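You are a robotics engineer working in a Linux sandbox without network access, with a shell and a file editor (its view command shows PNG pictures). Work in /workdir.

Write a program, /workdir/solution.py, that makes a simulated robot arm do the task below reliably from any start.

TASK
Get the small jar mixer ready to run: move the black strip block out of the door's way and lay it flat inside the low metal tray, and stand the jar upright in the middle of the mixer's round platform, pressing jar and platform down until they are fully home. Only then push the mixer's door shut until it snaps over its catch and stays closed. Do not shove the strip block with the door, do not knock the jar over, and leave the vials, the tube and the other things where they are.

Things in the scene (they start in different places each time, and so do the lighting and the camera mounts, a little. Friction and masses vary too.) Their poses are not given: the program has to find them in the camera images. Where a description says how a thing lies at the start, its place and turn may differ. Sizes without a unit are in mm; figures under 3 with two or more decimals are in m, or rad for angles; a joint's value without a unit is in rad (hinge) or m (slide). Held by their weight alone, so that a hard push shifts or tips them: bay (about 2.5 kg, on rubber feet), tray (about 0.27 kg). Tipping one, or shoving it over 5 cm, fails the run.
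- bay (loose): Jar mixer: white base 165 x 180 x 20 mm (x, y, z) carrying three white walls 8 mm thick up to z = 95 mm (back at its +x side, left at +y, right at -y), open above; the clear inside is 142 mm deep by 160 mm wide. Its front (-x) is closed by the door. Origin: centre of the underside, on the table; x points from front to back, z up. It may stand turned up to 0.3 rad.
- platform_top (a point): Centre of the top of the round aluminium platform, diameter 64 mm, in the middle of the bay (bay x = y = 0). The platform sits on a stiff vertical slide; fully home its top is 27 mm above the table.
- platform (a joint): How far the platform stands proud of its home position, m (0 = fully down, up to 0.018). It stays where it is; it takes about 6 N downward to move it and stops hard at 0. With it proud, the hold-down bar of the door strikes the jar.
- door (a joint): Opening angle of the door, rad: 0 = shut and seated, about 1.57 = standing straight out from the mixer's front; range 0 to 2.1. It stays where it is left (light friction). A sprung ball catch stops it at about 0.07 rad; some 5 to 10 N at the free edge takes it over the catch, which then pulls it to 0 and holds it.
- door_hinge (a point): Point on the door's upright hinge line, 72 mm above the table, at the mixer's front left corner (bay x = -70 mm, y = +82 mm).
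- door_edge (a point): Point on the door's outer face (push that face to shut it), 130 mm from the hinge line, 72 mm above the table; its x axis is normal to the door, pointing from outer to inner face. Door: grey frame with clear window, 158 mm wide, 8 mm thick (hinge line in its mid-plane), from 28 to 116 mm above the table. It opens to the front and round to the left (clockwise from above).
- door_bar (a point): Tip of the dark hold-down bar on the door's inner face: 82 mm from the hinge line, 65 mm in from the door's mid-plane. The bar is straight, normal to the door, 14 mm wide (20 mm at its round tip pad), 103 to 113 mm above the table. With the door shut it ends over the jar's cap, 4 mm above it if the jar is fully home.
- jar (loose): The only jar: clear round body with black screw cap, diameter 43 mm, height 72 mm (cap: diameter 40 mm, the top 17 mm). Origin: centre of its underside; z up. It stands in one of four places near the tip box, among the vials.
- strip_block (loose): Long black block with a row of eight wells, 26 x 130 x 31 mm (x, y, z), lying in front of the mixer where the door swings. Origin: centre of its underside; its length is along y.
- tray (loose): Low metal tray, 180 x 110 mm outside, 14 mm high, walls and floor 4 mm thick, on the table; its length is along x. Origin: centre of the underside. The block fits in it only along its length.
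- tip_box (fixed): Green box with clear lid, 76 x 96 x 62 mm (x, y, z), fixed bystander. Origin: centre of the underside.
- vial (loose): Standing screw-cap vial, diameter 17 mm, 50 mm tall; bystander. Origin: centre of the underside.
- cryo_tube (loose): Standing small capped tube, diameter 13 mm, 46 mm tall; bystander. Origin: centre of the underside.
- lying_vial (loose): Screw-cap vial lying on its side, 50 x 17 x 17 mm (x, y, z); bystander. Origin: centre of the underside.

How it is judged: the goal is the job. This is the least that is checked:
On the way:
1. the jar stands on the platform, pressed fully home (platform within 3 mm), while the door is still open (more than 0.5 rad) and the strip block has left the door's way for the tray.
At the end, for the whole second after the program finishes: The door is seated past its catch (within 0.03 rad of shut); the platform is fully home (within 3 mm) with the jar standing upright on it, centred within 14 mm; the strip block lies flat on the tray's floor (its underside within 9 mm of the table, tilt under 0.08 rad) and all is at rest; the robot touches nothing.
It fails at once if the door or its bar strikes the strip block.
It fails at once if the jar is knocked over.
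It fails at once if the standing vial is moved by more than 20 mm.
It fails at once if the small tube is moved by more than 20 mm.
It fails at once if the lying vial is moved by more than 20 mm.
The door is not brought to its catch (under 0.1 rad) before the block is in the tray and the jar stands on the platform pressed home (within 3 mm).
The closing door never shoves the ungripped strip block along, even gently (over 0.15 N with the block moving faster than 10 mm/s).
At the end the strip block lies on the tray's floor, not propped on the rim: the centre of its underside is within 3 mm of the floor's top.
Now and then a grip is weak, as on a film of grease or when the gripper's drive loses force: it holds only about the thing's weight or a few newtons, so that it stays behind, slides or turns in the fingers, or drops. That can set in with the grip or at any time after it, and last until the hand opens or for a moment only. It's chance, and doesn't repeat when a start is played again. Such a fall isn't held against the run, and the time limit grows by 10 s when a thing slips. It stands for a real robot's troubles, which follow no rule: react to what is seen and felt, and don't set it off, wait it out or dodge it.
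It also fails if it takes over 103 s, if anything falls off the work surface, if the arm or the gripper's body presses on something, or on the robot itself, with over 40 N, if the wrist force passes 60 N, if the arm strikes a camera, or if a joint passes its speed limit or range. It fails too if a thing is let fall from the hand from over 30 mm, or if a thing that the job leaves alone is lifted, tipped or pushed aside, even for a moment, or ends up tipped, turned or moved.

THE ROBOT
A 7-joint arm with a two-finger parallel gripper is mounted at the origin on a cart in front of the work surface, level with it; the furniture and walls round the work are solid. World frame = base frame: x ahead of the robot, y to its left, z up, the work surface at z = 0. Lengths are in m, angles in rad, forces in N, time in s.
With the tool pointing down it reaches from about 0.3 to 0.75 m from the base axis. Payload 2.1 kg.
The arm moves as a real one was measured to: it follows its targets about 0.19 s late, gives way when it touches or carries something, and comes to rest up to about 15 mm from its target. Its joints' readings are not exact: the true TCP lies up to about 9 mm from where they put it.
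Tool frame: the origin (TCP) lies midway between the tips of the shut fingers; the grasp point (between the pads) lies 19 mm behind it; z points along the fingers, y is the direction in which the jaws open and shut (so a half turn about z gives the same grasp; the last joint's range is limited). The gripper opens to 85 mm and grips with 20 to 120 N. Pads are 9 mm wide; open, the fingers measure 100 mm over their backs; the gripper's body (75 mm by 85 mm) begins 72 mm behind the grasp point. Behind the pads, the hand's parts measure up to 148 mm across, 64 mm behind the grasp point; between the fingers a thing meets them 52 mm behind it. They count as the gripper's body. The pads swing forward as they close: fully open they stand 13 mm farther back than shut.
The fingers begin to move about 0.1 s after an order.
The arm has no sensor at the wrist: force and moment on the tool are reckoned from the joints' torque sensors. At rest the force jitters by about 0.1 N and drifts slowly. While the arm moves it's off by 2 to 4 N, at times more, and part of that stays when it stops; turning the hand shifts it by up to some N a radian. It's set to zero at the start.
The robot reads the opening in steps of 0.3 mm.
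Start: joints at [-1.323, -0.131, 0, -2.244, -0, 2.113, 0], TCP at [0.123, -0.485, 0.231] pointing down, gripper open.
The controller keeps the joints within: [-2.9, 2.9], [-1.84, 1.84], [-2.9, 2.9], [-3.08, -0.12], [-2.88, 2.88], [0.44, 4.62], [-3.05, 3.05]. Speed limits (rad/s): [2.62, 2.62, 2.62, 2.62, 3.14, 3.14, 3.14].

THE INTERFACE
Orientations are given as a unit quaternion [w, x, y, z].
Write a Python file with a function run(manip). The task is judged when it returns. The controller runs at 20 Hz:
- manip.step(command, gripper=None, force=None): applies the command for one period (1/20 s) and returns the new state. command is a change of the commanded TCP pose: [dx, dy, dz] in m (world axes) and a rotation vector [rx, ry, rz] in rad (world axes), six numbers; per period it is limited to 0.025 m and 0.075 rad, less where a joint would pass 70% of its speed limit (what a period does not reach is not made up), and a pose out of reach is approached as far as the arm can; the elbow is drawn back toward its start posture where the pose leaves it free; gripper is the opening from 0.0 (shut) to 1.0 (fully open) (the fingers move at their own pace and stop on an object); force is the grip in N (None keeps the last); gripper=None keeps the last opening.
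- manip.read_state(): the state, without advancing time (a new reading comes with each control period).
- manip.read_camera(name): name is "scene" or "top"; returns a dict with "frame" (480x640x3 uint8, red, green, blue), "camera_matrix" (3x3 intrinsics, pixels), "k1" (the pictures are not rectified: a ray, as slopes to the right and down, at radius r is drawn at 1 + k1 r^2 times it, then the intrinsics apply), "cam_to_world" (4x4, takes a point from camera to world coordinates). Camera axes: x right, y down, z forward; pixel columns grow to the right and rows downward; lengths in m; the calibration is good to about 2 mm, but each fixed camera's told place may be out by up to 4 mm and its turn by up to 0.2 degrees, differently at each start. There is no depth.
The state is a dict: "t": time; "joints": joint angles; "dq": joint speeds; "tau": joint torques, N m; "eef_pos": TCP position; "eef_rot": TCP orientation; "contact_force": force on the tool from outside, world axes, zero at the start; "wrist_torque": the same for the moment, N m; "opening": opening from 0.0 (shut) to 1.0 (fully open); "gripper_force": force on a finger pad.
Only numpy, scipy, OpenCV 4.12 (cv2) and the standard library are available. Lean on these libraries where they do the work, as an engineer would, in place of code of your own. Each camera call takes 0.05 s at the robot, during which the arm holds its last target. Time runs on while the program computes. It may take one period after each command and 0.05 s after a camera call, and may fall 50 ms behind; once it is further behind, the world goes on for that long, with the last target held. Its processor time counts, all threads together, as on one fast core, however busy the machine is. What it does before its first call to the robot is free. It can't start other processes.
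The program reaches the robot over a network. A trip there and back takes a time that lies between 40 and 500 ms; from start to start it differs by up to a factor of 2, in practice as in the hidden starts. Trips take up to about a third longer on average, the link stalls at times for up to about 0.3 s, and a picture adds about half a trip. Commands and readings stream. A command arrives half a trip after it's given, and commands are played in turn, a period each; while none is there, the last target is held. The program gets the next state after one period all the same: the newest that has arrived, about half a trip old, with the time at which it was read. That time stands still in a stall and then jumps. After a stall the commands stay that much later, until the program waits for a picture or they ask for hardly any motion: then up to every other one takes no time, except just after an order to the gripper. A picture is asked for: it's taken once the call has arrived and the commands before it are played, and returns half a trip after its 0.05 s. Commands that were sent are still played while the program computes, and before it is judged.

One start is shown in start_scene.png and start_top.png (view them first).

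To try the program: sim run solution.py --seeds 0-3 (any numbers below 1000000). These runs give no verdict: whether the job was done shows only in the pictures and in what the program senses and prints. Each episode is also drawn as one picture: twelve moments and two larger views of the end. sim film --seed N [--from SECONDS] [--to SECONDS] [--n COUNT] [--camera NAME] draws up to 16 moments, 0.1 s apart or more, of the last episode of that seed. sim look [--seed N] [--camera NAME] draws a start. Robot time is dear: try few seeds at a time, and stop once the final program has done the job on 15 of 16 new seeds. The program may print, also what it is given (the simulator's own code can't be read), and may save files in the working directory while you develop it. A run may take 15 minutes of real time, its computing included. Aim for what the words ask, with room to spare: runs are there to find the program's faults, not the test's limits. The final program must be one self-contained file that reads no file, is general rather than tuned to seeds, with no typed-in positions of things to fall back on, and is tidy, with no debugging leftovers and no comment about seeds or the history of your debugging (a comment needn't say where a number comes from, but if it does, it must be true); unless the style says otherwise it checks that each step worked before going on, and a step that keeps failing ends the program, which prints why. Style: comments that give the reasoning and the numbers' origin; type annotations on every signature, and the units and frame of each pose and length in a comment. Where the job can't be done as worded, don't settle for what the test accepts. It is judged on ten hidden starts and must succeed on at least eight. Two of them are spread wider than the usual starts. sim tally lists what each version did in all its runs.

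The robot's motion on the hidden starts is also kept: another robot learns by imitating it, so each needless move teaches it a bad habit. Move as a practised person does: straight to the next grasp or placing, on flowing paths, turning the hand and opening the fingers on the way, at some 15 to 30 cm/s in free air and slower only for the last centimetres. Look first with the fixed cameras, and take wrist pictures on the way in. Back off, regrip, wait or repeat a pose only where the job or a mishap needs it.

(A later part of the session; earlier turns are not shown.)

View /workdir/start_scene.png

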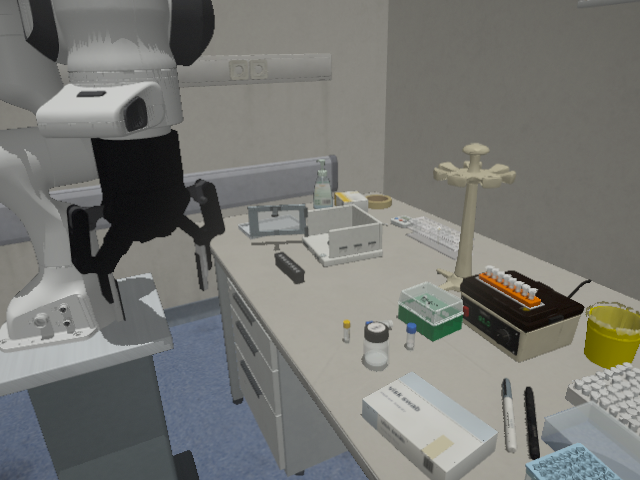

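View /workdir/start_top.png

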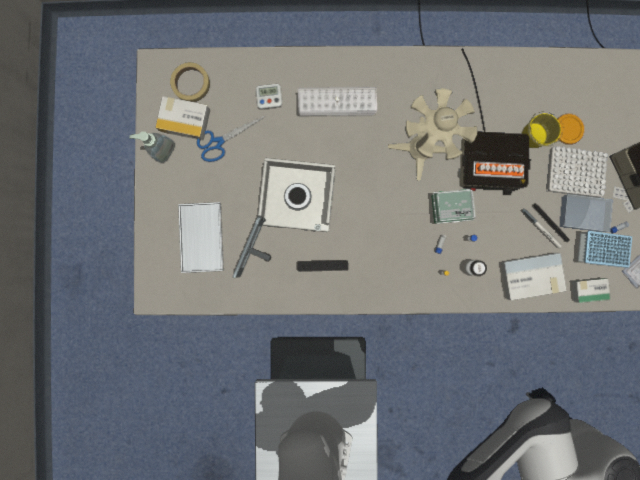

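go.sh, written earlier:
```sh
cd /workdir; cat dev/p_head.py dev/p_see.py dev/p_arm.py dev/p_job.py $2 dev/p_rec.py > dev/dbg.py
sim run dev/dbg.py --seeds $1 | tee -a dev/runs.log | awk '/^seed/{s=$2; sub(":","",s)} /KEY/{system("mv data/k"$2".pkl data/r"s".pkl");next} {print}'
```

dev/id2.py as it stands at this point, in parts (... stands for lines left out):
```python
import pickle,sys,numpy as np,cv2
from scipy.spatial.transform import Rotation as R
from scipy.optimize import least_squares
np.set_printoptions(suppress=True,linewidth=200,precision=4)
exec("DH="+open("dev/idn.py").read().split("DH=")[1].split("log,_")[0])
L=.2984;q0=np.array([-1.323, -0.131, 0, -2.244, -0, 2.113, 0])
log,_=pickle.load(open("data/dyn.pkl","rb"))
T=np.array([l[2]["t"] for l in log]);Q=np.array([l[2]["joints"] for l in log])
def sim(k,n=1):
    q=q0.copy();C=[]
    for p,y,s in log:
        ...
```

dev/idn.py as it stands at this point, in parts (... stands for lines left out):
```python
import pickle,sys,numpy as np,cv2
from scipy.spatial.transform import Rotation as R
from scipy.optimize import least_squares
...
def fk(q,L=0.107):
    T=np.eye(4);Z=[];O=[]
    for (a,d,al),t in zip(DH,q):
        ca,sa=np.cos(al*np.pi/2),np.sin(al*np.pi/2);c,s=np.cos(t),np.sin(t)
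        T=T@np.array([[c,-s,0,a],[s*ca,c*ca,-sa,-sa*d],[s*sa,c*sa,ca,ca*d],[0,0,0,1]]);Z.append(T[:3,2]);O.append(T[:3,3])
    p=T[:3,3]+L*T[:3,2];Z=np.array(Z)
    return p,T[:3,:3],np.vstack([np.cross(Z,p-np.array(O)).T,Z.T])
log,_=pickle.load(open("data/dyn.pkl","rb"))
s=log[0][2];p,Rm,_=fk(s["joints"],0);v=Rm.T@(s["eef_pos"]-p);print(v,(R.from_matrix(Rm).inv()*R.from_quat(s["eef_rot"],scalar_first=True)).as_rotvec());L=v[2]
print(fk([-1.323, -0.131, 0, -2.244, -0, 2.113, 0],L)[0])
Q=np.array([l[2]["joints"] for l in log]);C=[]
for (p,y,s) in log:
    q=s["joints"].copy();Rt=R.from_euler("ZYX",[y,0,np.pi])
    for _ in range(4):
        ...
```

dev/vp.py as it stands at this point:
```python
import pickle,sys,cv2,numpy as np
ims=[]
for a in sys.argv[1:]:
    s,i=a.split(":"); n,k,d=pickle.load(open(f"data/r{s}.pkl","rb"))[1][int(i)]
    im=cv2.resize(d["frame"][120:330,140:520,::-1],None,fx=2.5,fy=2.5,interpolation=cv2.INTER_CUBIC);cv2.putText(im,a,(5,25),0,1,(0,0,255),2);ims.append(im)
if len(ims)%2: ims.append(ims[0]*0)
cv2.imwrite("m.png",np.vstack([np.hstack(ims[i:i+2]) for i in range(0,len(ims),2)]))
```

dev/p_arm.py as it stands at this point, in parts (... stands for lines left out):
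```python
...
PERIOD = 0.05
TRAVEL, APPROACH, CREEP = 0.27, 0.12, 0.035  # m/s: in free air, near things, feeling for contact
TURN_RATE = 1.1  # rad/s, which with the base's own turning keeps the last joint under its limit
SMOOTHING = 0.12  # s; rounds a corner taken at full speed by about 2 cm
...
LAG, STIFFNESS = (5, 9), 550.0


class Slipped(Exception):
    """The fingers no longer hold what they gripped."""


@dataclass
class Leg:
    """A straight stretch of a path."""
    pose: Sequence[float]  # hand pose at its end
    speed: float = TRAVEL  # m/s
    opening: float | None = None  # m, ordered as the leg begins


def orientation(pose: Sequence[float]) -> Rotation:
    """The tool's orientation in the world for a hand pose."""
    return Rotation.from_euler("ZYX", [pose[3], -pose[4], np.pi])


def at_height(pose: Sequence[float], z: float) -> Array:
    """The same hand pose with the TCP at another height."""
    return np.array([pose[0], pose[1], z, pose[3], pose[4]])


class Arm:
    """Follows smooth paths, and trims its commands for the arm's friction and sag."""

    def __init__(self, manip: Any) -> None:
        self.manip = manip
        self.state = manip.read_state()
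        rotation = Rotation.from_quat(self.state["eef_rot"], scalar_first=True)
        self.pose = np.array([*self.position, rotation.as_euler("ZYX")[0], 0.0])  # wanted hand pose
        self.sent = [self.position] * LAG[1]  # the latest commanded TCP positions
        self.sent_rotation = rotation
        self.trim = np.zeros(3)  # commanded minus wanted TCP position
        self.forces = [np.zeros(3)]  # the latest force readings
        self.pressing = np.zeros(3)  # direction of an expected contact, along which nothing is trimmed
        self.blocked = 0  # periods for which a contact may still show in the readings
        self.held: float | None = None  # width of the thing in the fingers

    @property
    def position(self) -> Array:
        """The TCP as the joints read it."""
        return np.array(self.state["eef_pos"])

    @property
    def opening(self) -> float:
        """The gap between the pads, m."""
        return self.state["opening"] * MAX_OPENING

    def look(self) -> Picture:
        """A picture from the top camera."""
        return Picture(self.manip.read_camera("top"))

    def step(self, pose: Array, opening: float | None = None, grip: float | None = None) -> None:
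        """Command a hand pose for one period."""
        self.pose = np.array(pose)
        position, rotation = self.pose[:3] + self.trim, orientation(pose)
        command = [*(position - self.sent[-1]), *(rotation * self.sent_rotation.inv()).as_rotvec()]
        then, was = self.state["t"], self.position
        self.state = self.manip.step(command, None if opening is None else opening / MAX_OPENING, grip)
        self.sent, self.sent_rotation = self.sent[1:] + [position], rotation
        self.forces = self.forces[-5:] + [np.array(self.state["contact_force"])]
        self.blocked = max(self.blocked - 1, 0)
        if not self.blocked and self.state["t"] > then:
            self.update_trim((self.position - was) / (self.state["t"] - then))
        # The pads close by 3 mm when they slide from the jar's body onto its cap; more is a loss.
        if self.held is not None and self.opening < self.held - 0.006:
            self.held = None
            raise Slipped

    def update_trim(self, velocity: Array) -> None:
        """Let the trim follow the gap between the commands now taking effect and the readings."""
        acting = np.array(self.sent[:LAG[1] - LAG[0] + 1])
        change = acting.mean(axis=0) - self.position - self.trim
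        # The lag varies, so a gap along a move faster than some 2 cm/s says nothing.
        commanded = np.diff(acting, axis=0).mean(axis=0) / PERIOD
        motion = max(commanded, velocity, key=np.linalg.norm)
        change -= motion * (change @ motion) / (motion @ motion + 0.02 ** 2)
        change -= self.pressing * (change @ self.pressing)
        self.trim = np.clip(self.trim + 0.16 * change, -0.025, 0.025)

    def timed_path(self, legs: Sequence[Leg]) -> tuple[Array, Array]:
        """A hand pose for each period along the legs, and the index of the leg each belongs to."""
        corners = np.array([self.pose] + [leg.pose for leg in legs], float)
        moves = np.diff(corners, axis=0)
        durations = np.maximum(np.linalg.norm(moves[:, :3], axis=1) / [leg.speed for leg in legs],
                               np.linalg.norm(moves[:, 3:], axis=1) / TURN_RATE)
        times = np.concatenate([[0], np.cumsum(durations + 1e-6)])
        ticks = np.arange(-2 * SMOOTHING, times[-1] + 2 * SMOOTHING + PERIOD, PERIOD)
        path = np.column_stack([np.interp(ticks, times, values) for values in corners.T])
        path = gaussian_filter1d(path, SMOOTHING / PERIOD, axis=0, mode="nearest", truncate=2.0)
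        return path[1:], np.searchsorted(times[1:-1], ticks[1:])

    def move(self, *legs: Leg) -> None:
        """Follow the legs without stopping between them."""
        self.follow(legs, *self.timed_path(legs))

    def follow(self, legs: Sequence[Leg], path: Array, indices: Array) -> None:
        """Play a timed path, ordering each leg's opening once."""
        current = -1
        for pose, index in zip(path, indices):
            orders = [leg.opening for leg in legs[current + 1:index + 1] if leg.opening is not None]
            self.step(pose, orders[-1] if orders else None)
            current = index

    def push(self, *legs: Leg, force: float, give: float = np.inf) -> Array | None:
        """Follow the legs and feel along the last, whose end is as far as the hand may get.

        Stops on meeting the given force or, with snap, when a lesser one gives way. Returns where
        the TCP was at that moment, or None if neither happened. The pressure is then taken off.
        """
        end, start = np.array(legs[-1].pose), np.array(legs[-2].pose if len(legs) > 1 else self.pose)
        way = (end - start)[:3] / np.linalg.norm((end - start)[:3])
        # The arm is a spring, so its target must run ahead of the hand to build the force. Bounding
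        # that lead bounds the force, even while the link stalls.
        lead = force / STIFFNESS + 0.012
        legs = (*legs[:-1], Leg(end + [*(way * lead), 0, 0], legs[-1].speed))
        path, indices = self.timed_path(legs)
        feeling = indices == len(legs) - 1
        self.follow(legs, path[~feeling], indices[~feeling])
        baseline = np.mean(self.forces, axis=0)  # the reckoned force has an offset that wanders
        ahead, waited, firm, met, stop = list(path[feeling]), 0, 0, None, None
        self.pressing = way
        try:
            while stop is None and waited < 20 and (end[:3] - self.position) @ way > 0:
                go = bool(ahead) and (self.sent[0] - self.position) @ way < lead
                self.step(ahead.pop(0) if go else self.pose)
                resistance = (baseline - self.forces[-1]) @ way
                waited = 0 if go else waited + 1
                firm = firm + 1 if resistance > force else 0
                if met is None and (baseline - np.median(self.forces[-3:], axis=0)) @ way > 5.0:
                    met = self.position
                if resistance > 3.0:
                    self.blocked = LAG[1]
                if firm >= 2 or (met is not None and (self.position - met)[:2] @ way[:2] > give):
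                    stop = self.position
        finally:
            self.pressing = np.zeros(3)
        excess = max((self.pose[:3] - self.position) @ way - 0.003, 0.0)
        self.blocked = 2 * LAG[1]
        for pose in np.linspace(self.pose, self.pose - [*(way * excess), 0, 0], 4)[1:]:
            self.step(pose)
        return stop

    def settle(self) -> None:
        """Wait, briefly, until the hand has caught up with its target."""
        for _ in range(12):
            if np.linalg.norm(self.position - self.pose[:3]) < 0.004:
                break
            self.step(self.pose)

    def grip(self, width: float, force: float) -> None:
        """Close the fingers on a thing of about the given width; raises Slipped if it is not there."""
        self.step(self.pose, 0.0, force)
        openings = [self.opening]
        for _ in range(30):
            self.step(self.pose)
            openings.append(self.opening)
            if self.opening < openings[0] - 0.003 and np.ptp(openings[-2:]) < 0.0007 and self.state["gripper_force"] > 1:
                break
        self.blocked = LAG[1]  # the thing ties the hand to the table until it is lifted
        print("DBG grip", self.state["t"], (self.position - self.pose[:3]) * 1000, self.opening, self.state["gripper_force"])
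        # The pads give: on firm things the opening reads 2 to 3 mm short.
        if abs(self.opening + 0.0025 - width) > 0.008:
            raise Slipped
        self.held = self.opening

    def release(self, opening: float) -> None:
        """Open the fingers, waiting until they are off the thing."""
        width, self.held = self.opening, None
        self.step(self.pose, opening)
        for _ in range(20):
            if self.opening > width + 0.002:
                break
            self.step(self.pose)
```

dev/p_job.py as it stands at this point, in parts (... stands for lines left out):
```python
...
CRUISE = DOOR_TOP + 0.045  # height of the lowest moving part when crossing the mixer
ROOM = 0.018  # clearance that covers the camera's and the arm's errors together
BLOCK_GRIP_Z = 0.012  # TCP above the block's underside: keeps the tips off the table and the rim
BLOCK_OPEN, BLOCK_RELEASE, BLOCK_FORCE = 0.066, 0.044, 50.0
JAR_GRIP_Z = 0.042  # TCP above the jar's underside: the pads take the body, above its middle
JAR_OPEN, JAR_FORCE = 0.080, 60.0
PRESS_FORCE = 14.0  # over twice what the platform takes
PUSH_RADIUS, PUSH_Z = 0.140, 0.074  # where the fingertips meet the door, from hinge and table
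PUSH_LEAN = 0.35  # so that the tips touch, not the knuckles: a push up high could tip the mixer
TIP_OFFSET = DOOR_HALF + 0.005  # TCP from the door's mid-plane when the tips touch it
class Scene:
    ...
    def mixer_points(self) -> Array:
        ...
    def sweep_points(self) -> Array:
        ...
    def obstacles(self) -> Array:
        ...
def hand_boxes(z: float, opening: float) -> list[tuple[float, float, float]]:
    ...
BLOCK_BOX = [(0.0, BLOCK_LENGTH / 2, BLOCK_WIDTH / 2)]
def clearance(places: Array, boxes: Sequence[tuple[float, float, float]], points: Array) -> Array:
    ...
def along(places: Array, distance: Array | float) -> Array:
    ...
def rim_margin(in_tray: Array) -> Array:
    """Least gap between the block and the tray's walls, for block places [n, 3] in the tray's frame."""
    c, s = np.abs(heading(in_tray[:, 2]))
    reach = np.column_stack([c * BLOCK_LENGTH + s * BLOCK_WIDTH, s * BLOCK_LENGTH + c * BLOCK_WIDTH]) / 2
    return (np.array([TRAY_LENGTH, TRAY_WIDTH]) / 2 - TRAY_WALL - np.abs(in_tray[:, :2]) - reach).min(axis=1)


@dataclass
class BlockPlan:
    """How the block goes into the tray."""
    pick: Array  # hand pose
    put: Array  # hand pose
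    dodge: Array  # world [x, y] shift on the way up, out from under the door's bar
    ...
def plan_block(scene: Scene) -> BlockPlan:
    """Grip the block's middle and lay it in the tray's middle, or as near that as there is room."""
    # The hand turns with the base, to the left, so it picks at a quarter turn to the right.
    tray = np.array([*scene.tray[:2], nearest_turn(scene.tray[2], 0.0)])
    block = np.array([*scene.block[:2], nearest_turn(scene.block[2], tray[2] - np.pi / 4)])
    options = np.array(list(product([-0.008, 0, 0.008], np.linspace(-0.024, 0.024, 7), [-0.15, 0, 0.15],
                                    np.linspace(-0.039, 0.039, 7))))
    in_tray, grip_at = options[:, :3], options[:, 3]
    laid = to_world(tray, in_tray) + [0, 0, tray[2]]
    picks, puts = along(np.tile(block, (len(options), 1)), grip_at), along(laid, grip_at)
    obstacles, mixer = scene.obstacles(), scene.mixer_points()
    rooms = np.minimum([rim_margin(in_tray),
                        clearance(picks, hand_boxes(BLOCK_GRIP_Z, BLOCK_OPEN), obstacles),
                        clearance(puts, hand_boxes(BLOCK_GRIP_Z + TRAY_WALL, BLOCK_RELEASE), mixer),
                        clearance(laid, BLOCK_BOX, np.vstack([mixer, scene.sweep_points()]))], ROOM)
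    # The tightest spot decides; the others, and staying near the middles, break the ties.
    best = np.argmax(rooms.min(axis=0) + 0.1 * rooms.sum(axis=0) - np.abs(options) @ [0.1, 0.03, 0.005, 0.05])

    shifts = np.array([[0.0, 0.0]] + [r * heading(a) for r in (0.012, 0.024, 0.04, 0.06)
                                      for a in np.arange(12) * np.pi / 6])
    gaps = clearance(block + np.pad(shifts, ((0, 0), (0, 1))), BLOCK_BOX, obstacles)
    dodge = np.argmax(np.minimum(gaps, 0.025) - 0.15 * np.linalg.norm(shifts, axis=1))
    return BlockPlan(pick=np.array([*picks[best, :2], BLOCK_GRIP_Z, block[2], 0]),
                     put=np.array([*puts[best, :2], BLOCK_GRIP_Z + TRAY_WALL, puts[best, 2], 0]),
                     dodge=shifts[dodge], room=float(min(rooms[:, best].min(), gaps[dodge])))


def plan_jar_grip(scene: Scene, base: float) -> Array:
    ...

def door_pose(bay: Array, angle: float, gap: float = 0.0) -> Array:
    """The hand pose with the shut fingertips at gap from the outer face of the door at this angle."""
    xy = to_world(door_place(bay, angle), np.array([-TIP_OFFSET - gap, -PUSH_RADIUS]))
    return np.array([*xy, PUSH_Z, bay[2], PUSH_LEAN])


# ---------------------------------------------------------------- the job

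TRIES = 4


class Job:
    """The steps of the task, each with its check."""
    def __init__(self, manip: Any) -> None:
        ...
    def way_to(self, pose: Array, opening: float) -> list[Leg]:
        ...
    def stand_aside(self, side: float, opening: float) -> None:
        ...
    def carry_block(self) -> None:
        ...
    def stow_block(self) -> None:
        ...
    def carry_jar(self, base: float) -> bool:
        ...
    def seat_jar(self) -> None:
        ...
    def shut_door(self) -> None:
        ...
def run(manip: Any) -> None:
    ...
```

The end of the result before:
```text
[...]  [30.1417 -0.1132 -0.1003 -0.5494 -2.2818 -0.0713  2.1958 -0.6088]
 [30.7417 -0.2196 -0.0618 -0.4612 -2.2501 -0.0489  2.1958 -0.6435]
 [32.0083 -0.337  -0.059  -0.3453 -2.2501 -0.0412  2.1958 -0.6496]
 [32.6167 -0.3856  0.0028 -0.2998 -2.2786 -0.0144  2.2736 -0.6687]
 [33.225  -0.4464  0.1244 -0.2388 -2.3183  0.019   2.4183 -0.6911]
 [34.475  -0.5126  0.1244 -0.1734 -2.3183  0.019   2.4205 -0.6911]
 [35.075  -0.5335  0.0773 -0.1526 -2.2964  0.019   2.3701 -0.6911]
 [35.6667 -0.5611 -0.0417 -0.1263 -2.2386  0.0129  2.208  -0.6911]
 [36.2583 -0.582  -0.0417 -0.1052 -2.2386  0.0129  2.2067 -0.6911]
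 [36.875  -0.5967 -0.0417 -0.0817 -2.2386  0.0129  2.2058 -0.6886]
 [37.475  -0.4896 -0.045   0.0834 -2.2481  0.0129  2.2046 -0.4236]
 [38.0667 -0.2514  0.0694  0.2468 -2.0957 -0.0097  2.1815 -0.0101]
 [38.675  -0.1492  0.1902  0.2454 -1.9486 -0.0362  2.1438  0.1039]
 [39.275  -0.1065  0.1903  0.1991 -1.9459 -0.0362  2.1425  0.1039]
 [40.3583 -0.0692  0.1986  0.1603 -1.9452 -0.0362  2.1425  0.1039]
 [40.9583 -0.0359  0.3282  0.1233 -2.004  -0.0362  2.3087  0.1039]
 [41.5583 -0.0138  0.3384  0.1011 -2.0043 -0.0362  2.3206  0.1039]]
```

```bash
cd /workdir; cat > dev/id3.py <<'E'
import pickle,sys,numpy as np,cv2
from scipy.spatial.transform import Rotation as R
from scipy.optimize import least_squares
np.set_printoptions(suppress=True,linewidth=200,precision=4)
exec("DH="+open("dev/idn.py").read().split("DH=")[1].split("log,_")[0])
L=.2984;q0=np.array([-1.323, -0.131, 0, -2.244, -0, 2.113, 0])
log,_=pickle.load(open("data/dyn.pkl","rb"))
T=np.array([l[2]["t"] for l in log]);Q=np.array([l[2]["joints"] for l in log])
# command clock: one period each, with gaps at the pictures
gaps=np.diff(T,prepend=0); pic=np.zeros(len(T)); idx=np.cumsum([64,44,40,100,50,44,68,40,40,80,40,40,60,40])
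for i in idx[[0,1,2,4,6,9,10,12]]: pic[i]=gaps[i]-.05
TC=np.arange(len(T))*.05+np.cumsum(pic); print((TC-T)[::40])
def sim(k,W):
    q=q0.copy();C=[];Js=[]
    for (p,y,s),dt in zip(log,pic):
        Rt=R.from_euler("ZYX",[y,0,np.pi])
        for it in range(2):
            a,b,J=fk(q,L);e=np.r_[p-a,(Rt*R.from_matrix(b).inv()).as_rotvec()];Ji=np.linalg.pinv(J)
            q=q+Ji@e+((np.eye(7)-Ji@J)@(W*(q0-q))*k*(1+dt/.05*PIC) if it==0 else 0)
        C.append(q);Js.append(J)
    return np.array(C),np.array(Js)
best=[]
for PIC in (0,1):
  for nm,W in (("q3",np.eye(7)[2]),("no1,7",np.array([0,1,1,1,1,1,0]))):
    for k in (.03,.04,.05,.06):
        C,J=sim(k,W);e=np.abs(C[:-6]-Q[6:]).mean(0);print(PIC,nm,k,e);best.append((e[2],C,J))
_,C,J=min(best,key=lambda b:b[0])
ok=np.ones(len(T),bool);ok[185:275]=False
tt=np.arange(0,T[-1]+1,.0125)
def model(x):
    f,tau,b=x[:7],x[7:14],x[14:21];D,t0=x[21:23]
    c=np.stack([np.interp(tt-D,TC,C[:,j]) for j in range(7)],1);q=q0.copy();u=q0.copy();o=[]
    for ci in c:
        u=u+(ci-u)*(1-np.exp(-.0125/t0));e=u-q+b;q=q+(e-np.clip(e,-f,f))*(1-np.exp(-.0125/tau));o.append(q)
    o=np.array(o);return np.stack([np.interp(T,tt,o[:,j]) for j in range(7)],1)
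def res(x):
    e=np.einsum("nij,nj->ni",J,model(x)-Q)*[1,1,1,.3,.3,.1];return (e[ok]*1000).ravel()
r=least_squares(res,np.r_[[.005]*7,[.1]*7,[0]*7,.1,.05],loss="soft_l1",f_scale=1,x_scale=np.r_[[.002]*7,[.02]*7,[.002]*7,.02,.02],max_nfev=30,bounds=(np.r_[[0]*7,[.005]*7,[-.05]*7,0,.005],1))
print(r.x[:7],r.x[7:14],r.x[14:21],r.x[21:],sep="\n");e=res(r.x).reshape(-1,6);print(np.median(np.abs(e),0),e.std(0));print(e[::25].round(1))
E
python3 dev/id3.py
```

```text
[0.     0.0083 0.     0.0083 0.0083 0.0083 0.0083 0.0083 0.0083 0.0083 0.0083 0.0083 0.0083 0.1333 0.0083 0.0083 0.0166 0.0083 0.    ]
0 q3 0.03 [0.0272 0.0309 0.0261 0.0195 0.0212 0.03   0.0307]
0 q3 0.04 [0.0256 0.0315 0.027  0.0195 0.0181 0.0302 0.0292]
0 q3 0.05 [0.0517 0.0319 0.0519 0.0195 0.0178 0.0303 0.0289]
0 q3 0.06 [0.0715 0.0321 0.0707 0.0195 0.0186 0.0304 0.0294]
0 no1,7 0.03 [0.0186 0.0313 0.0177 0.0195 0.0198 0.0301 0.0307]
0 no1,7 0.04 [0.0362 0.0318 0.0356 0.0195 0.0183 0.0303 0.0298]
0 no1,7 0.05 [0.0619 0.0322 0.0608 0.0195 0.0186 0.0304 0.03  ]
0 no1,7 0.06 [0.0809 0.0324 0.079  0.0195 0.0198 0.0304 0.0307]
1 q3 0.03 [0.0193 0.0311 0.0209 0.0195 0.0191 0.0301 0.0293]
1 q3 0.04 [0.042  0.0316 0.0442 0.0195 0.0175 0.0302 0.0283]
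1 q3 0.05 [0.0656 0.0319 0.0662 0.0195 0.0182 0.0303 0.0286]
1 q3 0.06 [0.0829 0.0322 0.0823 0.0195 0.0194 0.0304 0.0294]
1 no1,7 0.03 [0.022  0.0314 0.0227 0.0195 0.0185 0.0302 0.0296]
1 no1,7 0.04 [0.0516 0.0319 0.0516 0.0195 0.0181 0.0303 0.0292]
1 no1,7 0.05 [0.0746 0.0322 0.0738 0.0195 0.0192 0.0304 0.0299]
1 no1,7 0.06 [0.0911 0.0324 0.0894 0.0195 0.0206 0.0304 0.0307]
[0.0047 0.0023 0.0034 0.0029 0.0185 0.0154 0.0187]
[0.0461 0.1305 0.0501 0.1235 0.0052 0.1308 0.0558]
[-0.0025  0.0031  0.0044 -0.0047  0.0008  0.0019  0.0031]
[0.2678 0.0097]
[0.9385 0.7359 2.0887 0.7754 0.8762 0.242 ] [ 6.9877 12.8799  4.6901  1.6533  1.5768  0.5491]
[[  0.5  -1.2   0.8  -0.7  -0.2   0. ]
 [ -1.8   0.7  -0.6  -2.   -1.9  -0. ]
 [  1.7  -0.2  -2.7   2.7   0.9   0.1]
 [  1.    1.   -1.    1.9   1.1  -0. ]
 [  0.3  -0.7  -0.6  -0.8  -1.1  -0.4]
 [ -1.3   0.1  -2.8  -0.1   0.3  -0.2]
 [ -0.7  -0.4  -3.1  -0.5  -0.3  -0.4]
 [ -1.5   0.   -3.9  -0.1   0.4  -0.4]
 [ -0.4   0.7   3.   -0.2  -1.2   0.3]
 [  1.3   0.5  -8.8  -0.7  -5.2  -0.2]
 [  0.1   0.2  -0.    2.3   0.6  -0.8]
 [ -2.6  -1.    2.4  -0.6  -2.6   0.6]
 [  1.6   0.9   1.5  -0.5  -1.3   0.2]
 [  2.4   4.8   1.2   1.    0.4   0.1]
 [ -0.9   0.6   0.3   0.1  -1.6  -0.1]
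 [  0.5  -0.3  17.1   0.2  -5.3  -0.2]
 [ -0.1  -0.5   0.7  -1.7  -0.3  -0.4]
 [-23.4 -39.5  -4.5   5.2   3.3   0.3]
 [-13.2 -56.1  -5.3  -3.8   4.9   1.4]
 [  2.5  -3.6  -0.6   0.    0.6  -0.1]
 [ -1.    0.9 -17.4   3.    0.1  -0.5]
 [  0.9   1.2   1.    1.4  -2.3   0.2]
 [  0.2   0.3  -1.6   0.7   1.4   1.1]
 [ -1.    1.7   2.3  -0.2  -0.6  -0.1]
 [  2.2  -3.6   1.9  -0.6   0.7  -0.5]
 [  3.7   1.1   1.1   0.2   0.8   0.1]
 [ -0.4   0.4   2.5  -0.1  -1.2   0.1]]
```

```bash
cd /workdir; python3 - <<'E'
import pickle,numpy as np
np.set_printoptions(precision=2,suppress=True)
for s in (9,12,15):
    log,_=pickle.load(open(f"data/r{s}.pkl","rb"));dq=np.abs([l[2]["dq"] for l in log])/[2.62,2.62,2.62,2.62,3.14,3.14,3.14];T=np.array([l[2]["t"] for l in log]);Q=np.array([l[2]["joints"] for l in log])
    print(s,dq.max(0),T[dq.argmax(0)],Q.min(0),Q.max(0))
E
cat > dev/p_arm.py <<'E'
# ---------------------------------------------------------------- moving

PERIOD = 0.05
STEP_LIMITS = 0.024, 0.072  # m and rad per period, just under what the controller accepts
TRAVEL, APPROACH, CREEP = 0.27, 0.12, 0.03  # m/s: in free air, near things, feeling for contact
TURN_RATE = 1.1  # rad/s, which with the base's own turning keeps the last joint under its limit
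SMOOTHING = 0.12  # s; rounds a corner taken at full speed by about 2 cm

# The arm's links as Franka publishes them, in modified Denavit-Hartenberg form: a, d (m) and alpha
# (quarter turns). The last d runs on to the TCP, as found from the arm's own readings.
LINKS = ((0, 0.333, 0), (0, 0, -1), (0, 0.316, 1), (0.0825, 0, 1), (-0.0825, 0.384, -1), (0, 0, 1),
         (0.088, 0.2984, 1))
# Fitted to a recording of this arm moving freely: how far friction leaves each joint short of its
# target (rad), how much later than the average joint it follows (s), and the share of the elbow's
# swing that the controller takes back in a period.
DEAD_ZONE = np.array([0.0045, 0.0023, 0.0035, 0.003, 0.017, 0.015, 0.018])
EXTRA_LAG = np.array([-0.045, 0.035, -0.045, 0.03, -0.05, 0.035, -0.04])
ELBOW_RETURN = 0.03
# Also measured: a command shows in the readings 6 to 11 periods later, and at its softest the hand
# yields with about 550 N/m.
LAG, STIFFNESS = (6, 11), 550.0


class Slipped(Exception):
    """The fingers do not hold the thing, or no longer."""


@dataclass
class Leg:
    """A straight stretch of a path."""
    pose: Sequence[float]  # hand pose at its end
    speed: float = TRAVEL  # m/s
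    opening: float | None = None  # m, ordered as the leg begins


def orientation(pose: Sequence[float]) -> Rotation:
    """The tool's orientation in the world for a hand pose."""
    return Rotation.from_euler("ZYX", [pose[3], -pose[4], np.pi])


def at_height(pose: Sequence[float], z: float) -> Array:
    """The same hand pose with the TCP at another height."""
    return np.array([pose[0], pose[1], z, pose[3], pose[4]])


def kinematics(joints: Array) -> tuple[Array, Rotation, Array]:
    """The TCP's world position and orientation, and the 6 x 7 Jacobian, at the given joint angles."""
    frames = [np.eye(4)]
    for (a, d, quarters), angle in zip(LINKS, joints):
        (ca, sa), (c, s) = heading(quarters * np.pi / 2), heading(angle)
        frames.append(frames[-1] @ [[c, -s, 0, a], [s * ca, c * ca, -sa, -sa * d],
                                    [s * sa, c * sa, ca, ca * d], [0, 0, 0, 1]])
    axes, origins = np.array(frames[1:])[:, :3, 2], np.array(frames[1:])[:, :3, 3]
    jacobian = np.hstack([np.cross(axes, origins[-1] - origins), axes]).T
    return origins[-1], Rotation.from_matrix(frames[-1][:3, :3]), jacobian


class JointModel:
    """Foresees by how much the joints will fall behind, so that the commands can make up for it."""

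    def __init__(self, joints: Array) -> None:
        self.joints = np.array(joints)
        self.slack = np.zeros(7)  # where each joint's target should lie within its dead zone

    def advance(self, position: Array, rotation: Rotation) -> Array:
        """World offset [position, rotation vector] to add to this period's wanted TCP pose."""
        was_at, was_turned, jacobian = kinematics(self.joints)
        elbow = -ELBOW_RETURN * self.joints[2] * np.eye(7)[2]
        twist = np.concatenate([position - was_at, (rotation * was_turned.inv()).as_rotvec()])
        move = elbow + np.linalg.pinv(jacobian, rcond=0.02) @ (twist - jacobian @ elbow)
        self.joints += move
        # When a joint reverses, its target crosses the dead zone briskly but without a jump.
        self.slack = np.clip(self.slack + np.clip(5 * move, -0.008, 0.008), -DEAD_ZONE, DEAD_ZONE)
        return jacobian @ (self.slack + EXTRA_LAG * move / PERIOD)


class Arm:
    """Follows smooth paths, feels for contact and minds what the fingers hold."""

    def __init__(self, manip: Any) -> None:
        self.manip = manip
        self.state = manip.read_state()
        rotation = Rotation.from_quat(self.state["eef_rot"], scalar_first=True)
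        self.model = JointModel(self.state["joints"])
        self.pose = np.array([*self.position, rotation.as_euler("ZYX")[0], 0.0])  # wanted hand pose
        self.target = self.position, rotation  # the sum of all commands: the controller's TCP pose
        self.trim = np.zeros(3)  # world offset that makes up for what the model misses, such as sag
        self.aimed = [self.position] * LAG[1]  # the latest wanted TCP positions, trim included
        self.velocity = np.zeros(3)  # of the TCP, as read
        self.forces = [np.zeros(3)]  # the latest force readings
        self.pressing = np.zeros(3)  # direction of an expected contact, along which nothing is trimmed
        self.blocked = 0  # periods for which a contact may still show in the readings
        self.held: float | None = None  # opening at which the fingers stopped on a thing

    @property
    def position(self) -> Array:
        """The TCP as the joints read it."""
        return np.array(self.state["eef_pos"])

    @property
    def opening(self) -> float:
        """The gap between the pads, m."""
        return self.state["opening"] * MAX_OPENING

    def look(self) -> Picture:
        """A picture from the top camera."""
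        return Picture(self.manip.read_camera("top"))

    def step(self, pose: Array, opening: float | None = None, grip: float | None = None) -> None:
        """Command a hand pose for one period, and perhaps an opening (m) and a grip force (N)."""
        self.pose = np.array(pose)
        self.aimed = self.aimed[1:] + [self.pose[:3] + self.trim]
        offset = self.model.advance(self.aimed[-1], orientation(pose))
        shift = self.aimed[-1] + offset[:3] - self.target[0]
        turn = (Rotation.from_rotvec(offset[3:]) * orientation(pose) * self.target[1].inv()).as_rotvec()
        shift, turn = (v * limit / max(np.linalg.norm(v), limit) for v, limit in zip((shift, turn), STEP_LIMITS))
        self.target = self.target[0] + shift, Rotation.from_rotvec(turn) * self.target[1]

        then, was_at = self.state["t"], self.position
        self.state = self.manip.step([*shift, *turn], None if opening is None else opening / MAX_OPENING, grip)
        self.forces = self.forces[-5:] + [np.array(self.state["contact_force"])]
        self.blocked = max(self.blocked - 1, 0)
        if self.state["t"] > then:  # else the link has stalled and the reading is the old one
            self.velocity = (self.position - was_at) / (self.state["t"] - then)
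            if not self.blocked:
                self.update_trim()
        # The pads close by 3 mm when they slide from the jar's body onto its cap; more is a loss.
        if self.held is not None and self.opening < self.held - 0.006:
            self.held = None
            raise Slipped

    def update_trim(self) -> None:
        """Let the trim follow the gap between the commands now taking effect and the readings."""
        acting = np.array(self.aimed[:LAG[1] - LAG[0] + 1])
        change = acting.mean(axis=0) - self.position - self.trim
        # The lag varies, so a gap says nothing along the way of a move, and little in a fast one.
        motion = max(np.diff(acting, axis=0).mean(axis=0) / PERIOD, self.velocity, key=np.linalg.norm)
        change -= motion * (change @ motion) / (motion @ motion + 0.01 ** 2)
        change -= self.pressing * (change @ self.pressing)
        gain = 0.14 / (1 + (motion[:2] @ motion[:2]) / 0.03 ** 2 + (motion[2] / 0.2) ** 2)
        self.trim = np.clip(self.trim + gain * change, -0.02, 0.02)

    def timed_path(self, legs: Sequence[Leg]) -> tuple[Array, Array]:
        """A hand pose for each period along the legs, and the index of the leg each belongs to."""
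        corners = np.array([self.pose] + [leg.pose for leg in legs], float)
        moves = np.diff(corners, axis=0)
        durations = np.maximum(np.linalg.norm(moves[:, :3], axis=1) / [leg.speed for leg in legs],
                               np.linalg.norm(moves[:, 3:], axis=1) / TURN_RATE)
        times = np.concatenate([[0], np.cumsum(durations + 1e-6)])
        ticks = np.arange(-2 * SMOOTHING, times[-1] + 2 * SMOOTHING + PERIOD, PERIOD)
        path = np.column_stack([np.interp(ticks, times, values) for values in corners.T])
        path = gaussian_filter1d(path, SMOOTHING / PERIOD, axis=0, mode="nearest", truncate=2.0)
        path[-1] = corners[-1]
        return path[1:], np.searchsorted(times[1:-1], ticks[1:])

    def move(self, *legs: Leg) -> None:
        """Follow the legs without stopping between them."""
        self.follow(legs, *self.timed_path(legs))

    def follow(self, legs: Sequence[Leg], path: Array, indices: Array) -> None:
        """Play a timed path, ordering each leg's opening once."""
        current = -1
        for pose, index in zip(path, indices):
            orders = [leg.opening for leg in legs[current + 1:index + 1] if leg.opening is not None]
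            self.step(pose, orders[-1] if orders else None)
            current = index

    def push(self, *legs: Leg, force: float, give: float = np.inf) -> bool:
        """Follow the legs and feel along the last, whose end is as far as the hand may get.

        True if the hand met the given force, or if what it touched gave way sideways by give.
        Either way the pressure is then taken off.
        """
        end, start = np.array(legs[-1].pose), np.array(legs[-2].pose if len(legs) > 1 else self.pose)
        way = (end - start)[:3] / np.linalg.norm((end - start)[:3])
        # The arm is a spring, so its target must run ahead of the hand to build the force. Bounding
        # that lead bounds the force, even while the link stalls.
        lead = force / STIFFNESS + 0.008
        legs = (*legs[:-1], Leg(end + [*(way * lead), 0, 0], legs[-1].speed))
        path, indices = self.timed_path(legs)
        feeling = indices == len(legs) - 1
        self.follow(legs, path[~feeling], indices[~feeling])
        baseline = np.mean(self.forces, axis=0)  # the reckoned force has an offset that wanders
        ahead, waited, touched_at, done = list(path[feeling]), 0, None, False
        self.pressing = way
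        try:
            while not done and waited < 20 and (end[:3] - self.position) @ way > 0:
                go = bool(ahead) and (self.aimed[0] - self.position) @ way < lead
                self.step(ahead.pop(0) if go else self.pose)
                waited = 0 if go else waited + 1
                # The least of three readings ignores the spike of an impact.
                resistance = ((baseline - self.forces[-3:]) @ way).min()
                if resistance > 3.0:
                    self.blocked = LAG[1]
                if resistance > 4.5 and touched_at is None:
                    touched_at = self.position
                done = resistance > force or (touched_at is not None
                                              and (self.position - touched_at)[:2] @ way[:2] > give)
        finally:
            self.pressing = np.zeros(3)
        excess = max((self.pose[:3] - self.position) @ way, 0.0)
        self.blocked = 2 * LAG[1]
        for pose in np.linspace(self.pose, self.pose - [*(way * excess), 0, 0], 5)[1:]:
            self.step(pose)
        return bool(done)

    def settle(self) -> None:
        """Wait, briefly, until the readings show the hand arriving."""
        for _ in range(10):
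            if np.linalg.norm(self.position - self.pose[:3]) < 0.008:
                break
            self.step(self.pose)

    def grip(self, width: float, force: float) -> None:
        """Close the fingers on a thing of about the given width; raises Slipped if it is not there."""
        self.step(self.pose, 0.0, force)
        start = self.opening
        for _ in range(30):
            before, then = self.opening, self.state["t"]
            self.step(self.pose)
            if self.state["t"] > then and before - 0.0007 < self.opening < start - 0.003:
                break
        self.blocked = LAG[1]  # the thing ties the hand to the table until it is lifted
        print("DBG grip", self.state["t"], (self.position - self.pose[:3]) * 1000, self.trim * 1000, round(self.opening, 4), round(self.state["gripper_force"]))
        # The pads give: on firm things the opening reads 2 to 3 mm short.
        if abs(self.opening + 0.0025 - width) > 0.008:
            raise Slipped
        self.held = self.opening

    def release(self, opening: float) -> Array:
        """Open the fingers and wait until they are off the thing. Returns where the TCP let go."""
        width, self.held = self.opening, None
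        self.blocked = 2 * LAG[1]
        self.step(self.pose, opening)
        for _ in range(20):
            if self.opening > width + 0.002:
                break
            self.step(self.pose)
        return self.position


E
python3 - <<'E'
s=open("/workdir/dev/p_job.py").read()
a=s.index("# ---------------------------------------------------------------- the job"); 
s=s[:a]+'''@dataclass
class Grasp:
    """How a thing sits in the fingers, which centre it across the jaws but not along them."""
    pose: Array  # hand pose, as read, at which it was gripped
    beyond: float  # how far along tool x that was from the thing's centre as seen


class HandEye:
    """Learns where the camera sees the TCP, compared with where the joints put it.

    The difference is taken to be a shift (the camera's error) plus a step round and a step away from
    the base axis (the joints' errors). Each thing that is put down and seen again is a measurement
    of these four numbers, weighed against what was known in the way of a Kalman filter.
    """

    def __init__(self) -> None:
        self.mean = np.zeros(4)
        self.covariance = np.diag([0.003, 0.003, 0.004, 0.003]) ** 2  # about half the stated limits

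    @staticmethod
    def basis(pose: Array) -> Array:
        """World [x, y] difference at a hand pose per unit of each of the four numbers, [2, 4]."""
        c, s = pose[:2] / np.linalg.norm(pose[:2])
        return np.array([[1, 0, -s, c], [0, 1, c, s]])

    def aim(self, pose: Array) -> Array:
        """The hand pose to command in order to reach one that was planned from a picture."""
        return pose - [*(self.basis(pose) @ self.mean), 0, 0, 0]

    def effect(self, grasp: Grasp, pose: Array) -> Array:
        """Like basis, for the held thing: an error along tool x at the grasp is carried along."""
        return self.basis(pose) - np.outer(heading(pose[3]), heading(grasp.pose[3])) @ self.basis(grasp.pose)

    def thing_at(self, grasp: Grasp, pose: Array) -> Array:
        """World [x, y] at which the camera should see the held thing's centre, given the hand pose."""
        return pose[:2] - heading(pose[3]) * grasp.beyond + self.effect(grasp, pose) @ self.mean

    def aim_thing(self, grasp: Grasp, pose: Array) -> Array:
        """The hand pose that brings the held thing's centre to the x and y of the given one."""
        return pose + [*(pose[:2] - self.thing_at(grasp, pose)), 0, 0, 0]

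    def learn(self, grasp: Grasp, pose: Array, seen: Array) -> None:
        """Take in that the thing let go at a hand pose was then seen at world [x, y]."""
        surprise, effect = seen - self.thing_at(grasp, pose), self.effect(grasp, pose)
        print("DBG learn", [*grasp.pose[[0, 1, 3]].round(4).tolist(), *pose[[0, 1, 3]].round(4).tolist(), *(surprise + effect @ self.mean).round(4).tolist()], surprise * 1000)
        if np.linalg.norm(surprise) < 0.02:  # more than the errors can explain: the thing slid
            spread = effect @ self.covariance @ effect.T + np.eye(2) * 0.0015 ** 2
            gain = self.covariance @ effect.T @ np.linalg.inv(spread)
            self.mean += gain @ surprise
            self.covariance -= gain @ effect @ self.covariance


# ---------------------------------------------------------------- the job

TRIES = 4


class Job:
    """The steps of the task, each with its check."""

    def __init__(self, manip: Any) -> None:
        self.arm, self.hand_eye = Arm(manip), HandEye()
        picture = self.arm.look()
        bay, block, jar = find_bay(picture), find_block(picture), find_jar(picture, 0.0)
        if block is None or jar is None:
            raise StepFailed(f"the {'strip block' if block is None else 'jar'} is not to be seen")
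        self.scene = Scene(bay, find_door(picture, bay), find_tray(picture), block, jar, find_bystanders(picture))
        print("DBG", self.scene.bay, round(self.scene.door, 2), self.scene.tray, block, jar)

    def way_over(self, pose: Array, opening: float) -> list[Leg]:
        """Legs that take the empty hand up and across to above a hand pose."""
        if np.linalg.norm(self.arm.pose[:2] - pose[:2]) < 0.02:
            return [Leg(at_height(pose, max(pose[2] + 0.04, self.arm.pose[2] - 0.03)), opening=opening)]
        return [Leg(at_height(self.arm.pose, max(self.arm.pose[2], CRUISE))),
                Leg(at_height(pose, CRUISE), opening=opening)]

    def take(self, pose: Array, centre: Array, width: float, opening: float, force: float) -> Grasp:
        """Grip, at a hand pose planned from a picture, the thing whose centre was seen at [x, y]."""
        arm, pose = self.arm, self.hand_eye.aim(pose)
        arm.move(*self.way_over(pose, opening), Leg(at_height(pose, pose[2] + 0.04)), Leg(pose, APPROACH))
        arm.settle()
        arm.grip(width, force)
        reached = np.array([*arm.position, *pose[3:]])
        return Grasp(reached, float((reached[:2] - centre) @ heading(pose[3])))

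    def stand_aside(self, side: float, opening: float) -> None:
        """Swing the arm to the left (+1) or right (-1), so that the camera sees what lay under it."""
        x, y, _, yaw, _ = self.arm.pose
        bearing = np.clip(np.arctan2(y, x) + 0.7 * side, -1.25, 1.0)
        up = at_height(self.arm.pose, max(self.arm.pose[2], CRUISE))
        self.arm.move(Leg(up, opening=opening), Leg([*(0.45 * heading(bearing)), CRUISE, yaw, 0]))

    # ---- the block

    def carry_block(self) -> tuple[Grasp, Array]:
        """Move the block to the tray. Returns the grasp and the hand pose at which it was let go."""
        arm, plan = self.arm, plan_block(self.scene)
        print("DBG", plan)
        grasp = self.take(plan.pick, self.scene.block[:2], BLOCK_WIDTH, BLOCK_OPEN, BLOCK_FORCE)
        # The floor's height is counted from where the block stood; 2 mm more makes sure of contact.
        put = self.hand_eye.aim_thing(grasp, at_height(plan.put, grasp.pose[2] + TRAY_WALL - 0.002))
        out, over = arm.pose + [*plan.dodge, 0.05, 0, 0], CRUISE + BLOCK_GRIP_Z
        arm.move(Leg(out, 0.18), Leg(at_height(out, over)), Leg(at_height(put, over)),
                 Leg(at_height(put, put[2] + 0.05)), Leg(at_height(put, put[2] + 0.012), APPROACH),
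                 Leg(put, APPROACH / 2))
        arm.settle()
        let_go = arm.release(BLOCK_RELEASE)
        print("DBG put", arm.state["t"], (let_go - put[:3]) * 1000, arm.trim * 1000)
        return grasp, np.array([*let_go, *put[3:]])

    def stow_block(self) -> None:
        """Get the block into the tray. The check is made from over the jar, where the hand goes next."""
        scene = self.scene
        for _ in range(TRIES):
            try:
                carried = self.carry_block()
                jar = plan_jar_grip(scene, 0.0)
                self.arm.move(*self.way_over(jar, JAR_OPEN), Leg(at_height(jar, JAR_HEIGHT + 0.045)))
            except Slipped:
                print("The block slipped.", self.arm.state["t"], self.arm.position)
                carried = None
                self.stand_aside(-1, BLOCK_OPEN)
            block = find_block(self.arm.look())
            if block is None:
                raise StepFailed("the strip block is no longer to be seen")
            scene.block = block
            if carried:
                self.hand_eye.learn(*carried, block[:2])
            in_tray = np.array([[*to_local(scene.tray, block[:2]), block[2] - scene.tray[2]]])
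            print("DBG block", in_tray[0, :2] * 1000)
            if rim_margin(in_tray)[0] > 0.002:
                return
        raise StepFailed("the strip block would not go into the tray")

    # ---- the jar

    def carry_jar(self, base: float) -> tuple[Grasp, Array]:
        """Take the jar, standing at height base, to the platform and press. True if it went home."""
        arm, scene = self.arm, self.scene
        grasp = self.take(plan_jar_grip(scene, base), scene.jar, CAP_DIAMETER, JAR_OPEN, JAR_FORCE)
        grip = arm.pose
        home = self.hand_eye.aim_thing(grasp, np.array([*scene.bay[:2], grasp.pose[2] - base + PLATFORM_HOME, grip[3], 0]))
        over = WALL_TOP + 0.04 + JAR_GRIP_Z
        ok = arm.push(Leg(at_height(grip, grip[2] + 0.02), APPROACH), Leg(at_height(grip, over)), Leg(at_height(home, over)),
                        Leg(at_height(home, home[2] + 0.06)),
                        Leg(at_height(home, home[2] + PLATFORM_TRAVEL + 0.004), APPROACH),
                        Leg(at_height(home, home[2] - 0.008), 0.035), force=PRESS_FORCE)
        f = arm.forces[-1]
        let_go = arm.release(0.066)
        print("DBG press", arm.state["t"], ok, (let_go - home[:3]) * 1000, arm.trim * 1000, f)
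        if not ok:
            raise Slipped
        return grasp, np.array([*let_go, *home[3:]])

    def seat_jar(self) -> None:
        """Get the jar home. The check is made from behind the door, where the hand goes next."""
        scene, base = self.scene, 0.0
        for _ in range(TRIES):
            try:
                carried = self.carry_jar(base)
                behind = self.hand_eye.aim(door_pose(scene.bay, scene.door, 0.03))
                self.arm.move(*self.way_over(behind, 0.0), Leg(behind, 0.2))
            except Slipped:
                print("The jar slipped.", self.arm.state["t"], self.arm.position)
                carried = None
                self.stand_aside(1, JAR_OPEN)
            picture = self.arm.look()
            jar = find_jar(picture, PLATFORM_HOME)
            if jar is None:
                raise StepFailed("the jar is not to be seen upright")
            off_centre = np.linalg.norm(jar - scene.bay[:2])
            print("DBG jar placed", (jar - scene.bay[:2]) * 1000)
            if carried:
                self.hand_eye.learn(*carried, jar)
            if carried and off_centre < 0.014:
                return
            base = PLATFORM_HOME if off_centre < 0.08 else 0.0
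            scene.jar = find_jar(picture, base)
        raise StepFailed("the jar would not go home")

    # ---- the door

    def shut_door(self) -> None:
        """Swing the door to its catch, push it over and draw back, clear of the camera's view."""
        arm, scene = self.arm, self.scene

        def at_door(angle: float, gap: float, rise: float = 0.0) -> Array:
            return self.hand_eye.aim(door_pose(scene.bay, angle, gap)) + [0, 0, rise, 0, 0]

        for attempt in range(TRIES):
            slow_from = 0.12  # the catch is met at 0.07
            arc = [Leg(at_door(a, 0.0), 0.17) for a in np.linspace(max(scene.door, slow_from), slow_from, 14)]
            ok = arm.push(*arc, Leg(at_door(0.0, -0.012, -0.012), 0.028), force=22.0, give=0.0025)
            print("DBG door", arm.state["t"], ok, (arm.position - at_door(0, 0)[:3]) * 1000, arm.forces[-1])
            arm.move(Leg(at_door(0.0, 0.02), 0.18), Leg(at_door(0.0, 0.08, 0.05)))
            picture = arm.look()
            bay = refit_bay(picture, scene.bay)
            scene.door = find_door(picture, bay)
            print("DBG end", arm.state["t"], (bay - scene.bay) * 1000, scene.door)
            scene.bay = bay
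            if scene.door < 0.025:
                return
        raise StepFailed("the door would not snap shut")


def run(manip: Any) -> None:
    """Do the job, or print why it could not be done."""
    try:
        job = Job(manip)
        job.stow_block()
        job.seat_jar()
        job.shut_door()
    except StepFailed as failure:
        print(f"Stopped: {failure}")
'''
s=s.replace("put=np.array([*puts[best, :2], BLOCK_GRIP_Z + TRAY_WALL, puts[best, 2], 0])","put=np.array([*laid[best, :2], BLOCK_GRIP_Z + TRAY_WALL, laid[best, 2], 0])").replace("    put: Array  # hand pose\n","    put: Array  # hand pose, but with the x and y of the block's centre\n")
open("/workdir/dev/p_job.py","w").write(s)
E
bash dev/go.sh 11-15
```

```text
9 [0.15 0.35 0.12 0.57 0.28 0.29 0.34] [ 7.28 21.59  1.38 21.54 23.48 21.48 23.54] [-1.32 -0.24 -0.34 -2.83 -0.19  2.08 -0.9 ] [ 0.44  0.73  0.43 -1.52  0.63  3.1   1.31]
12 [0.19 0.3  0.17 0.44 0.31 0.26 0.68] [22.51  3.87  3.97 22.41 22.81 22.41 22.81] [-1.32 -0.53 -0.39 -2.68 -0.73  2.11 -1.32] [ 0.59  0.59  0.66 -1.67  0.25  2.94  1.86]
15 [0.18 0.27 0.13 0.45 0.32 0.27 0.67] [22.19 28.38  3.57 22.11 22.55 22.11 22.5 ] [-1.32 -0.42 -0.41 -2.63 -0.72  2.11 -1.26] [ 0.57  0.6   0.59 -1.65  0.19  2.97  1.67]
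seed 11: ran (26.99 s, 0.42 s of it while the program computed)
  peaks (forces smoothed over 0.04 s; joint_speed as a share of its limit): {'wrist_N': 27.09, 'joint_speed': 0.42}
  printed:
    DBG [ 0.642 -0.027 -0.276] 1.57 [ 0.581  0.317 -0.113] [ 0.449 -0.056  1.357] [ 0.474 -0.19 ]
    DBG BlockPlan(pick=array([ 0.449, -0.056,  0.012, -1.784,  0.   ]), put=array([ 0.581,  0.317,  0.016, -0.113,  0.   ]), dodge=array([0., 0.]), room=0.018)
    DBG grip 4.775 [ 2.474 -2.816  3.309] [ 1.431 -0.064 -2.259] 0.0235 51
    DBG put 8.875 [1.576 2.511 5.844] [ 3.889  2.109 -2.051]
    DBG learn [0.4514, -0.0591, -1.7841, 0.5844, 0.3193, -0.1133, -0.0114, 0.003] [-11.399   3.047]
    DBG block [-10.388   4.412]
    DBG grip 13.9917 [ 1.686 -0.407 -0.03 ] [ 2.604  0.609 -0.085] 0.038 64
    DBG press 18.7417 True [ 2.219  0.334 -0.802] [ 2.312 -1.97   0.081] [-0.804 -1.547 19.428]
    DBG jar placed [3.938 1.082]
    DBG learn [0.4846, -0.1945, -0.4, 0.6562, -0.0307, -0.4, 0.0006, 0.0004] [1.701 0.736]
    DBG door 24.5417 True [-2.037 -2.986 -6.783] [-14.003   3.486  13.759]
    DBG end 25.3917 [ 0.02   0.01  -0.397] 0.009
seed 12: ran (28.43 s, 0.32 s of it while the program computed)
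  peaks (forces smoothed over 0.04 s; joint_speed as a share of its limit): {'wrist_N': 19.02, 'joint_speed': 0.69}
  printed:
    DBG [ 0.657  0.108 -0.195] 1.64 [ 0.474  0.401 -0.124] [0.477 0.062 1.595] [ 0.482 -0.35 ]
    DBG BlockPlan(pick=array([ 0.477,  0.062,  0.012, -1.547,  0.   ]), put=array([ 0.474,  0.401,  0.016, -0.124,  0.   ]), dodge=array([0., 0.]), room=0.018)
    DBG grip 5.0833 [ 4.068 -2.69   3.299] [ 1.715  0.46  -2.11 ] 0.0235 51
    DBG put 8.8833 [0.677 0.939 2.452] [ 3.885  2.542 -1.783]
    DBG learn [0.4807, 0.0596, -1.5466, 0.4772, 0.4021, -0.1237, 0.001, 0.0038] [1.036 3.82 ]
    DBG block [1.113 4.934]
    DBG grip 14.8167 [ 2.921 -1.791 -0.36 ] [ 2.55  -0.059  1.582] 0.0382 62
    DBG press 20.2167 True [ 3.698  1.162 -1.342] [ 2.518 -0.031  1.719] [-1.205  0.833 19.658]
    DBG jar placed [-2.624  4.211]
    DBG learn [0.4842, -0.3548, 0.6, 0.663, 0.1064, 0.6, -0.0092, 0.0056] [-6.332  3.05 ]
    DBG door 25.975 True [ 0.608 -4.496 -8.023] [-14.193   1.479  11.305]
    DBG end 26.8167 [ 1.295 -0.162  7.547] 0.00675
seed 13: ran (28.42 s, 0.31 s of it while the program computed)
  peaks (forces smoothed over 0.04 s; joint_speed as a share of its limit): {'wrist_N': 19.48, 'joint_speed': 0.5}
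  printed:
    DBG [ 0.651 -0.07  -0.145] 1.54 [ 0.543  0.255 -0.015] [ 0.472 -0.131  1.711] [ 0.494 -0.417]
    DBG BlockPlan(pick=array([ 0.472, -0.131,  0.012, -1.431,  0.   ]), put=array([ 0.543,  0.255,  0.016, -0.015,  0.   ]), dodge=array([0., 0.]), room=0.018)
    DBG grip 4.1583 [ 1.787 -2.458  3.411] [ 2.078 -1.464 -1.078] 0.0235 51
    DBG put 8.0667 [ 1.147 -1.26   1.991] [ 3.799 -0.186 -0.956]
    DBG learn [0.4737, -0.1337, -1.4308, 0.5472, 0.2537, -0.0153, 0.0032, 0.004] [3.18  4.043]
    DBG block [4.284 2.849]
    DBG grip 13.775 [ 0.653 -2.742 -1.747] [ 1.54  -0.858  2.519] 0.0382 64
    DBG press 19.025 True [ 3.451  0.513 -1.374] [ 0.976 -0.967  2.602] [ 0.596 -2.316 19.038]
    DBG jar placed [-0.936  4.364]
    DBG learn [0.492, -0.4228, 0.3, 0.653, -0.0736, 0.3, -0.006, 0.0066] [-4.397  3.855]
    DBG door 25.725 True [  3.126   2.993 -10.489] [-10.186   1.309  12.366]
    DBG end 26.6083 [ 1.758 -0.38   6.542] 0.00525
seed 14: ran (27.02 s, 0.34 s of it while the program computed)
  peaks (forces smoothed over 0.04 s; joint_speed as a share of its limit): {'wrist_N': 24.27, 'joint_speed': 0.56}
  printed:
    DBG [0.713 0.086 0.218] 1.77 [0.531 0.289 0.119] [ 0.565 -0.011  1.834] [ 0.515 -0.185]
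    DBG BlockPlan(pick=array([ 0.565, -0.011,  0.012, -1.308,  0.   ]), put=array([0.531, 0.289, 0.016, 0.119, 0.   ]), dodge=array([0., 0.]), room=0.018)
    DBG grip 4.7417 [ 2.361 -2.105  3.326] [ 3.267 -0.873 -0.62 ] 0.0235 51
    DBG put 8.4417 [ 1.247 -0.654  1.92 ] [ 4.103  0.609 -0.287]
    DBG learn [0.5672, -0.0131, -1.3078, 0.5351, 0.2882, 0.1194, 0.0039, 0.0101] [ 3.866 10.122]
    DBG block [6.204 8.791]
    DBG grip 13.1833 [ 1.793 -0.615 -0.861] [2.664 1.018 2.047] 0.0377 61
    DBG press 18.1917 True [2.091 0.308 0.137] [ 5.35  -0.508  2.234] [-2.654  1.256 17.521]
    DBG jar placed [ 3.404 -0.066]
    DBG learn [0.5162, -0.1938, -0.4, 0.7183, 0.0773, -0.4, 0.0016, 0.0072] [ 1.236 -0.376]
    DBG door 24.5917 True [ 4.994  4.433 -8.509] [-13.472  -1.283  10.874]
    DBG end 25.4917 [ 0.009  0.012 -0.182] -0.0025
seed 15: ran (28.32 s, 0.31 s of it while the program computed)
  peaks (forces smoothed over 0.04 s; joint_speed as a share of its limit): {'wrist_N': 18.74, 'joint_speed': 0.68}
  printed:
    DBG [ 0.67   0.009 -0.269] 1.74 [0.445 0.37  0.221] [ 0.488 -0.018  1.58 ] [ 0.473 -0.357]
    DBG BlockPlan(pick=array([ 0.488, -0.018,  0.012, -1.562,  0.   ]), put=array([0.445, 0.37 , 0.016, 0.221, 0.   ]), dodge=array([0., 0.]), room=0.018)
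    DBG grip 4.5917 [ 3.592 -2.979  3.894] [ 2.985 -0.802 -0.872] 0.0235 51
    DBG put 8.9417 [2.311 0.06  2.397] [ 3.885  2.406 -0.841]
    DBG learn [0.4918, -0.0205, -1.5615, 0.4499, 0.3708, 0.2208, -0.0006, 0.0066] [-0.57  6.61]
    DBG block [3.159 6.126]
    DBG grip 14.8667 [ 3.121 -2.052  0.255] [ 2.801 -0.17   1.67 ] 0.038 65
    DBG press 19.9667 True [ 4.177  0.382 -1.105] [ 2.768 -0.568  1.771] [-8.154 -0.906 21.236]
    DBG jar placed [0.097 4.006]
    DBG learn [0.476, -0.3634, 0.5, 0.6784, 0.005, 0.5, -0.0086, 0.0081] [-4.107  3.624]
    DBG door 25.825 True [-0.101 -4.028 -8.232] [-16.191   2.461  11.061]
    DBG end 26.6667 [ 1.353 -0.272  7.984] 0.0072499999999999995
seed 11 drawn, picture: /workdir/pics/film_41_11.png
seed 12 drawn, picture: /workdir/pics/film_41_12.png
seed 13 drawn, picture: /workdir/pics/film_41_13.png
seed 14 drawn, picture: /workdir/pics/film_41_14.png
seed 15 drawn, picture: /workdir/pics/film_41_15.png
5 run
```

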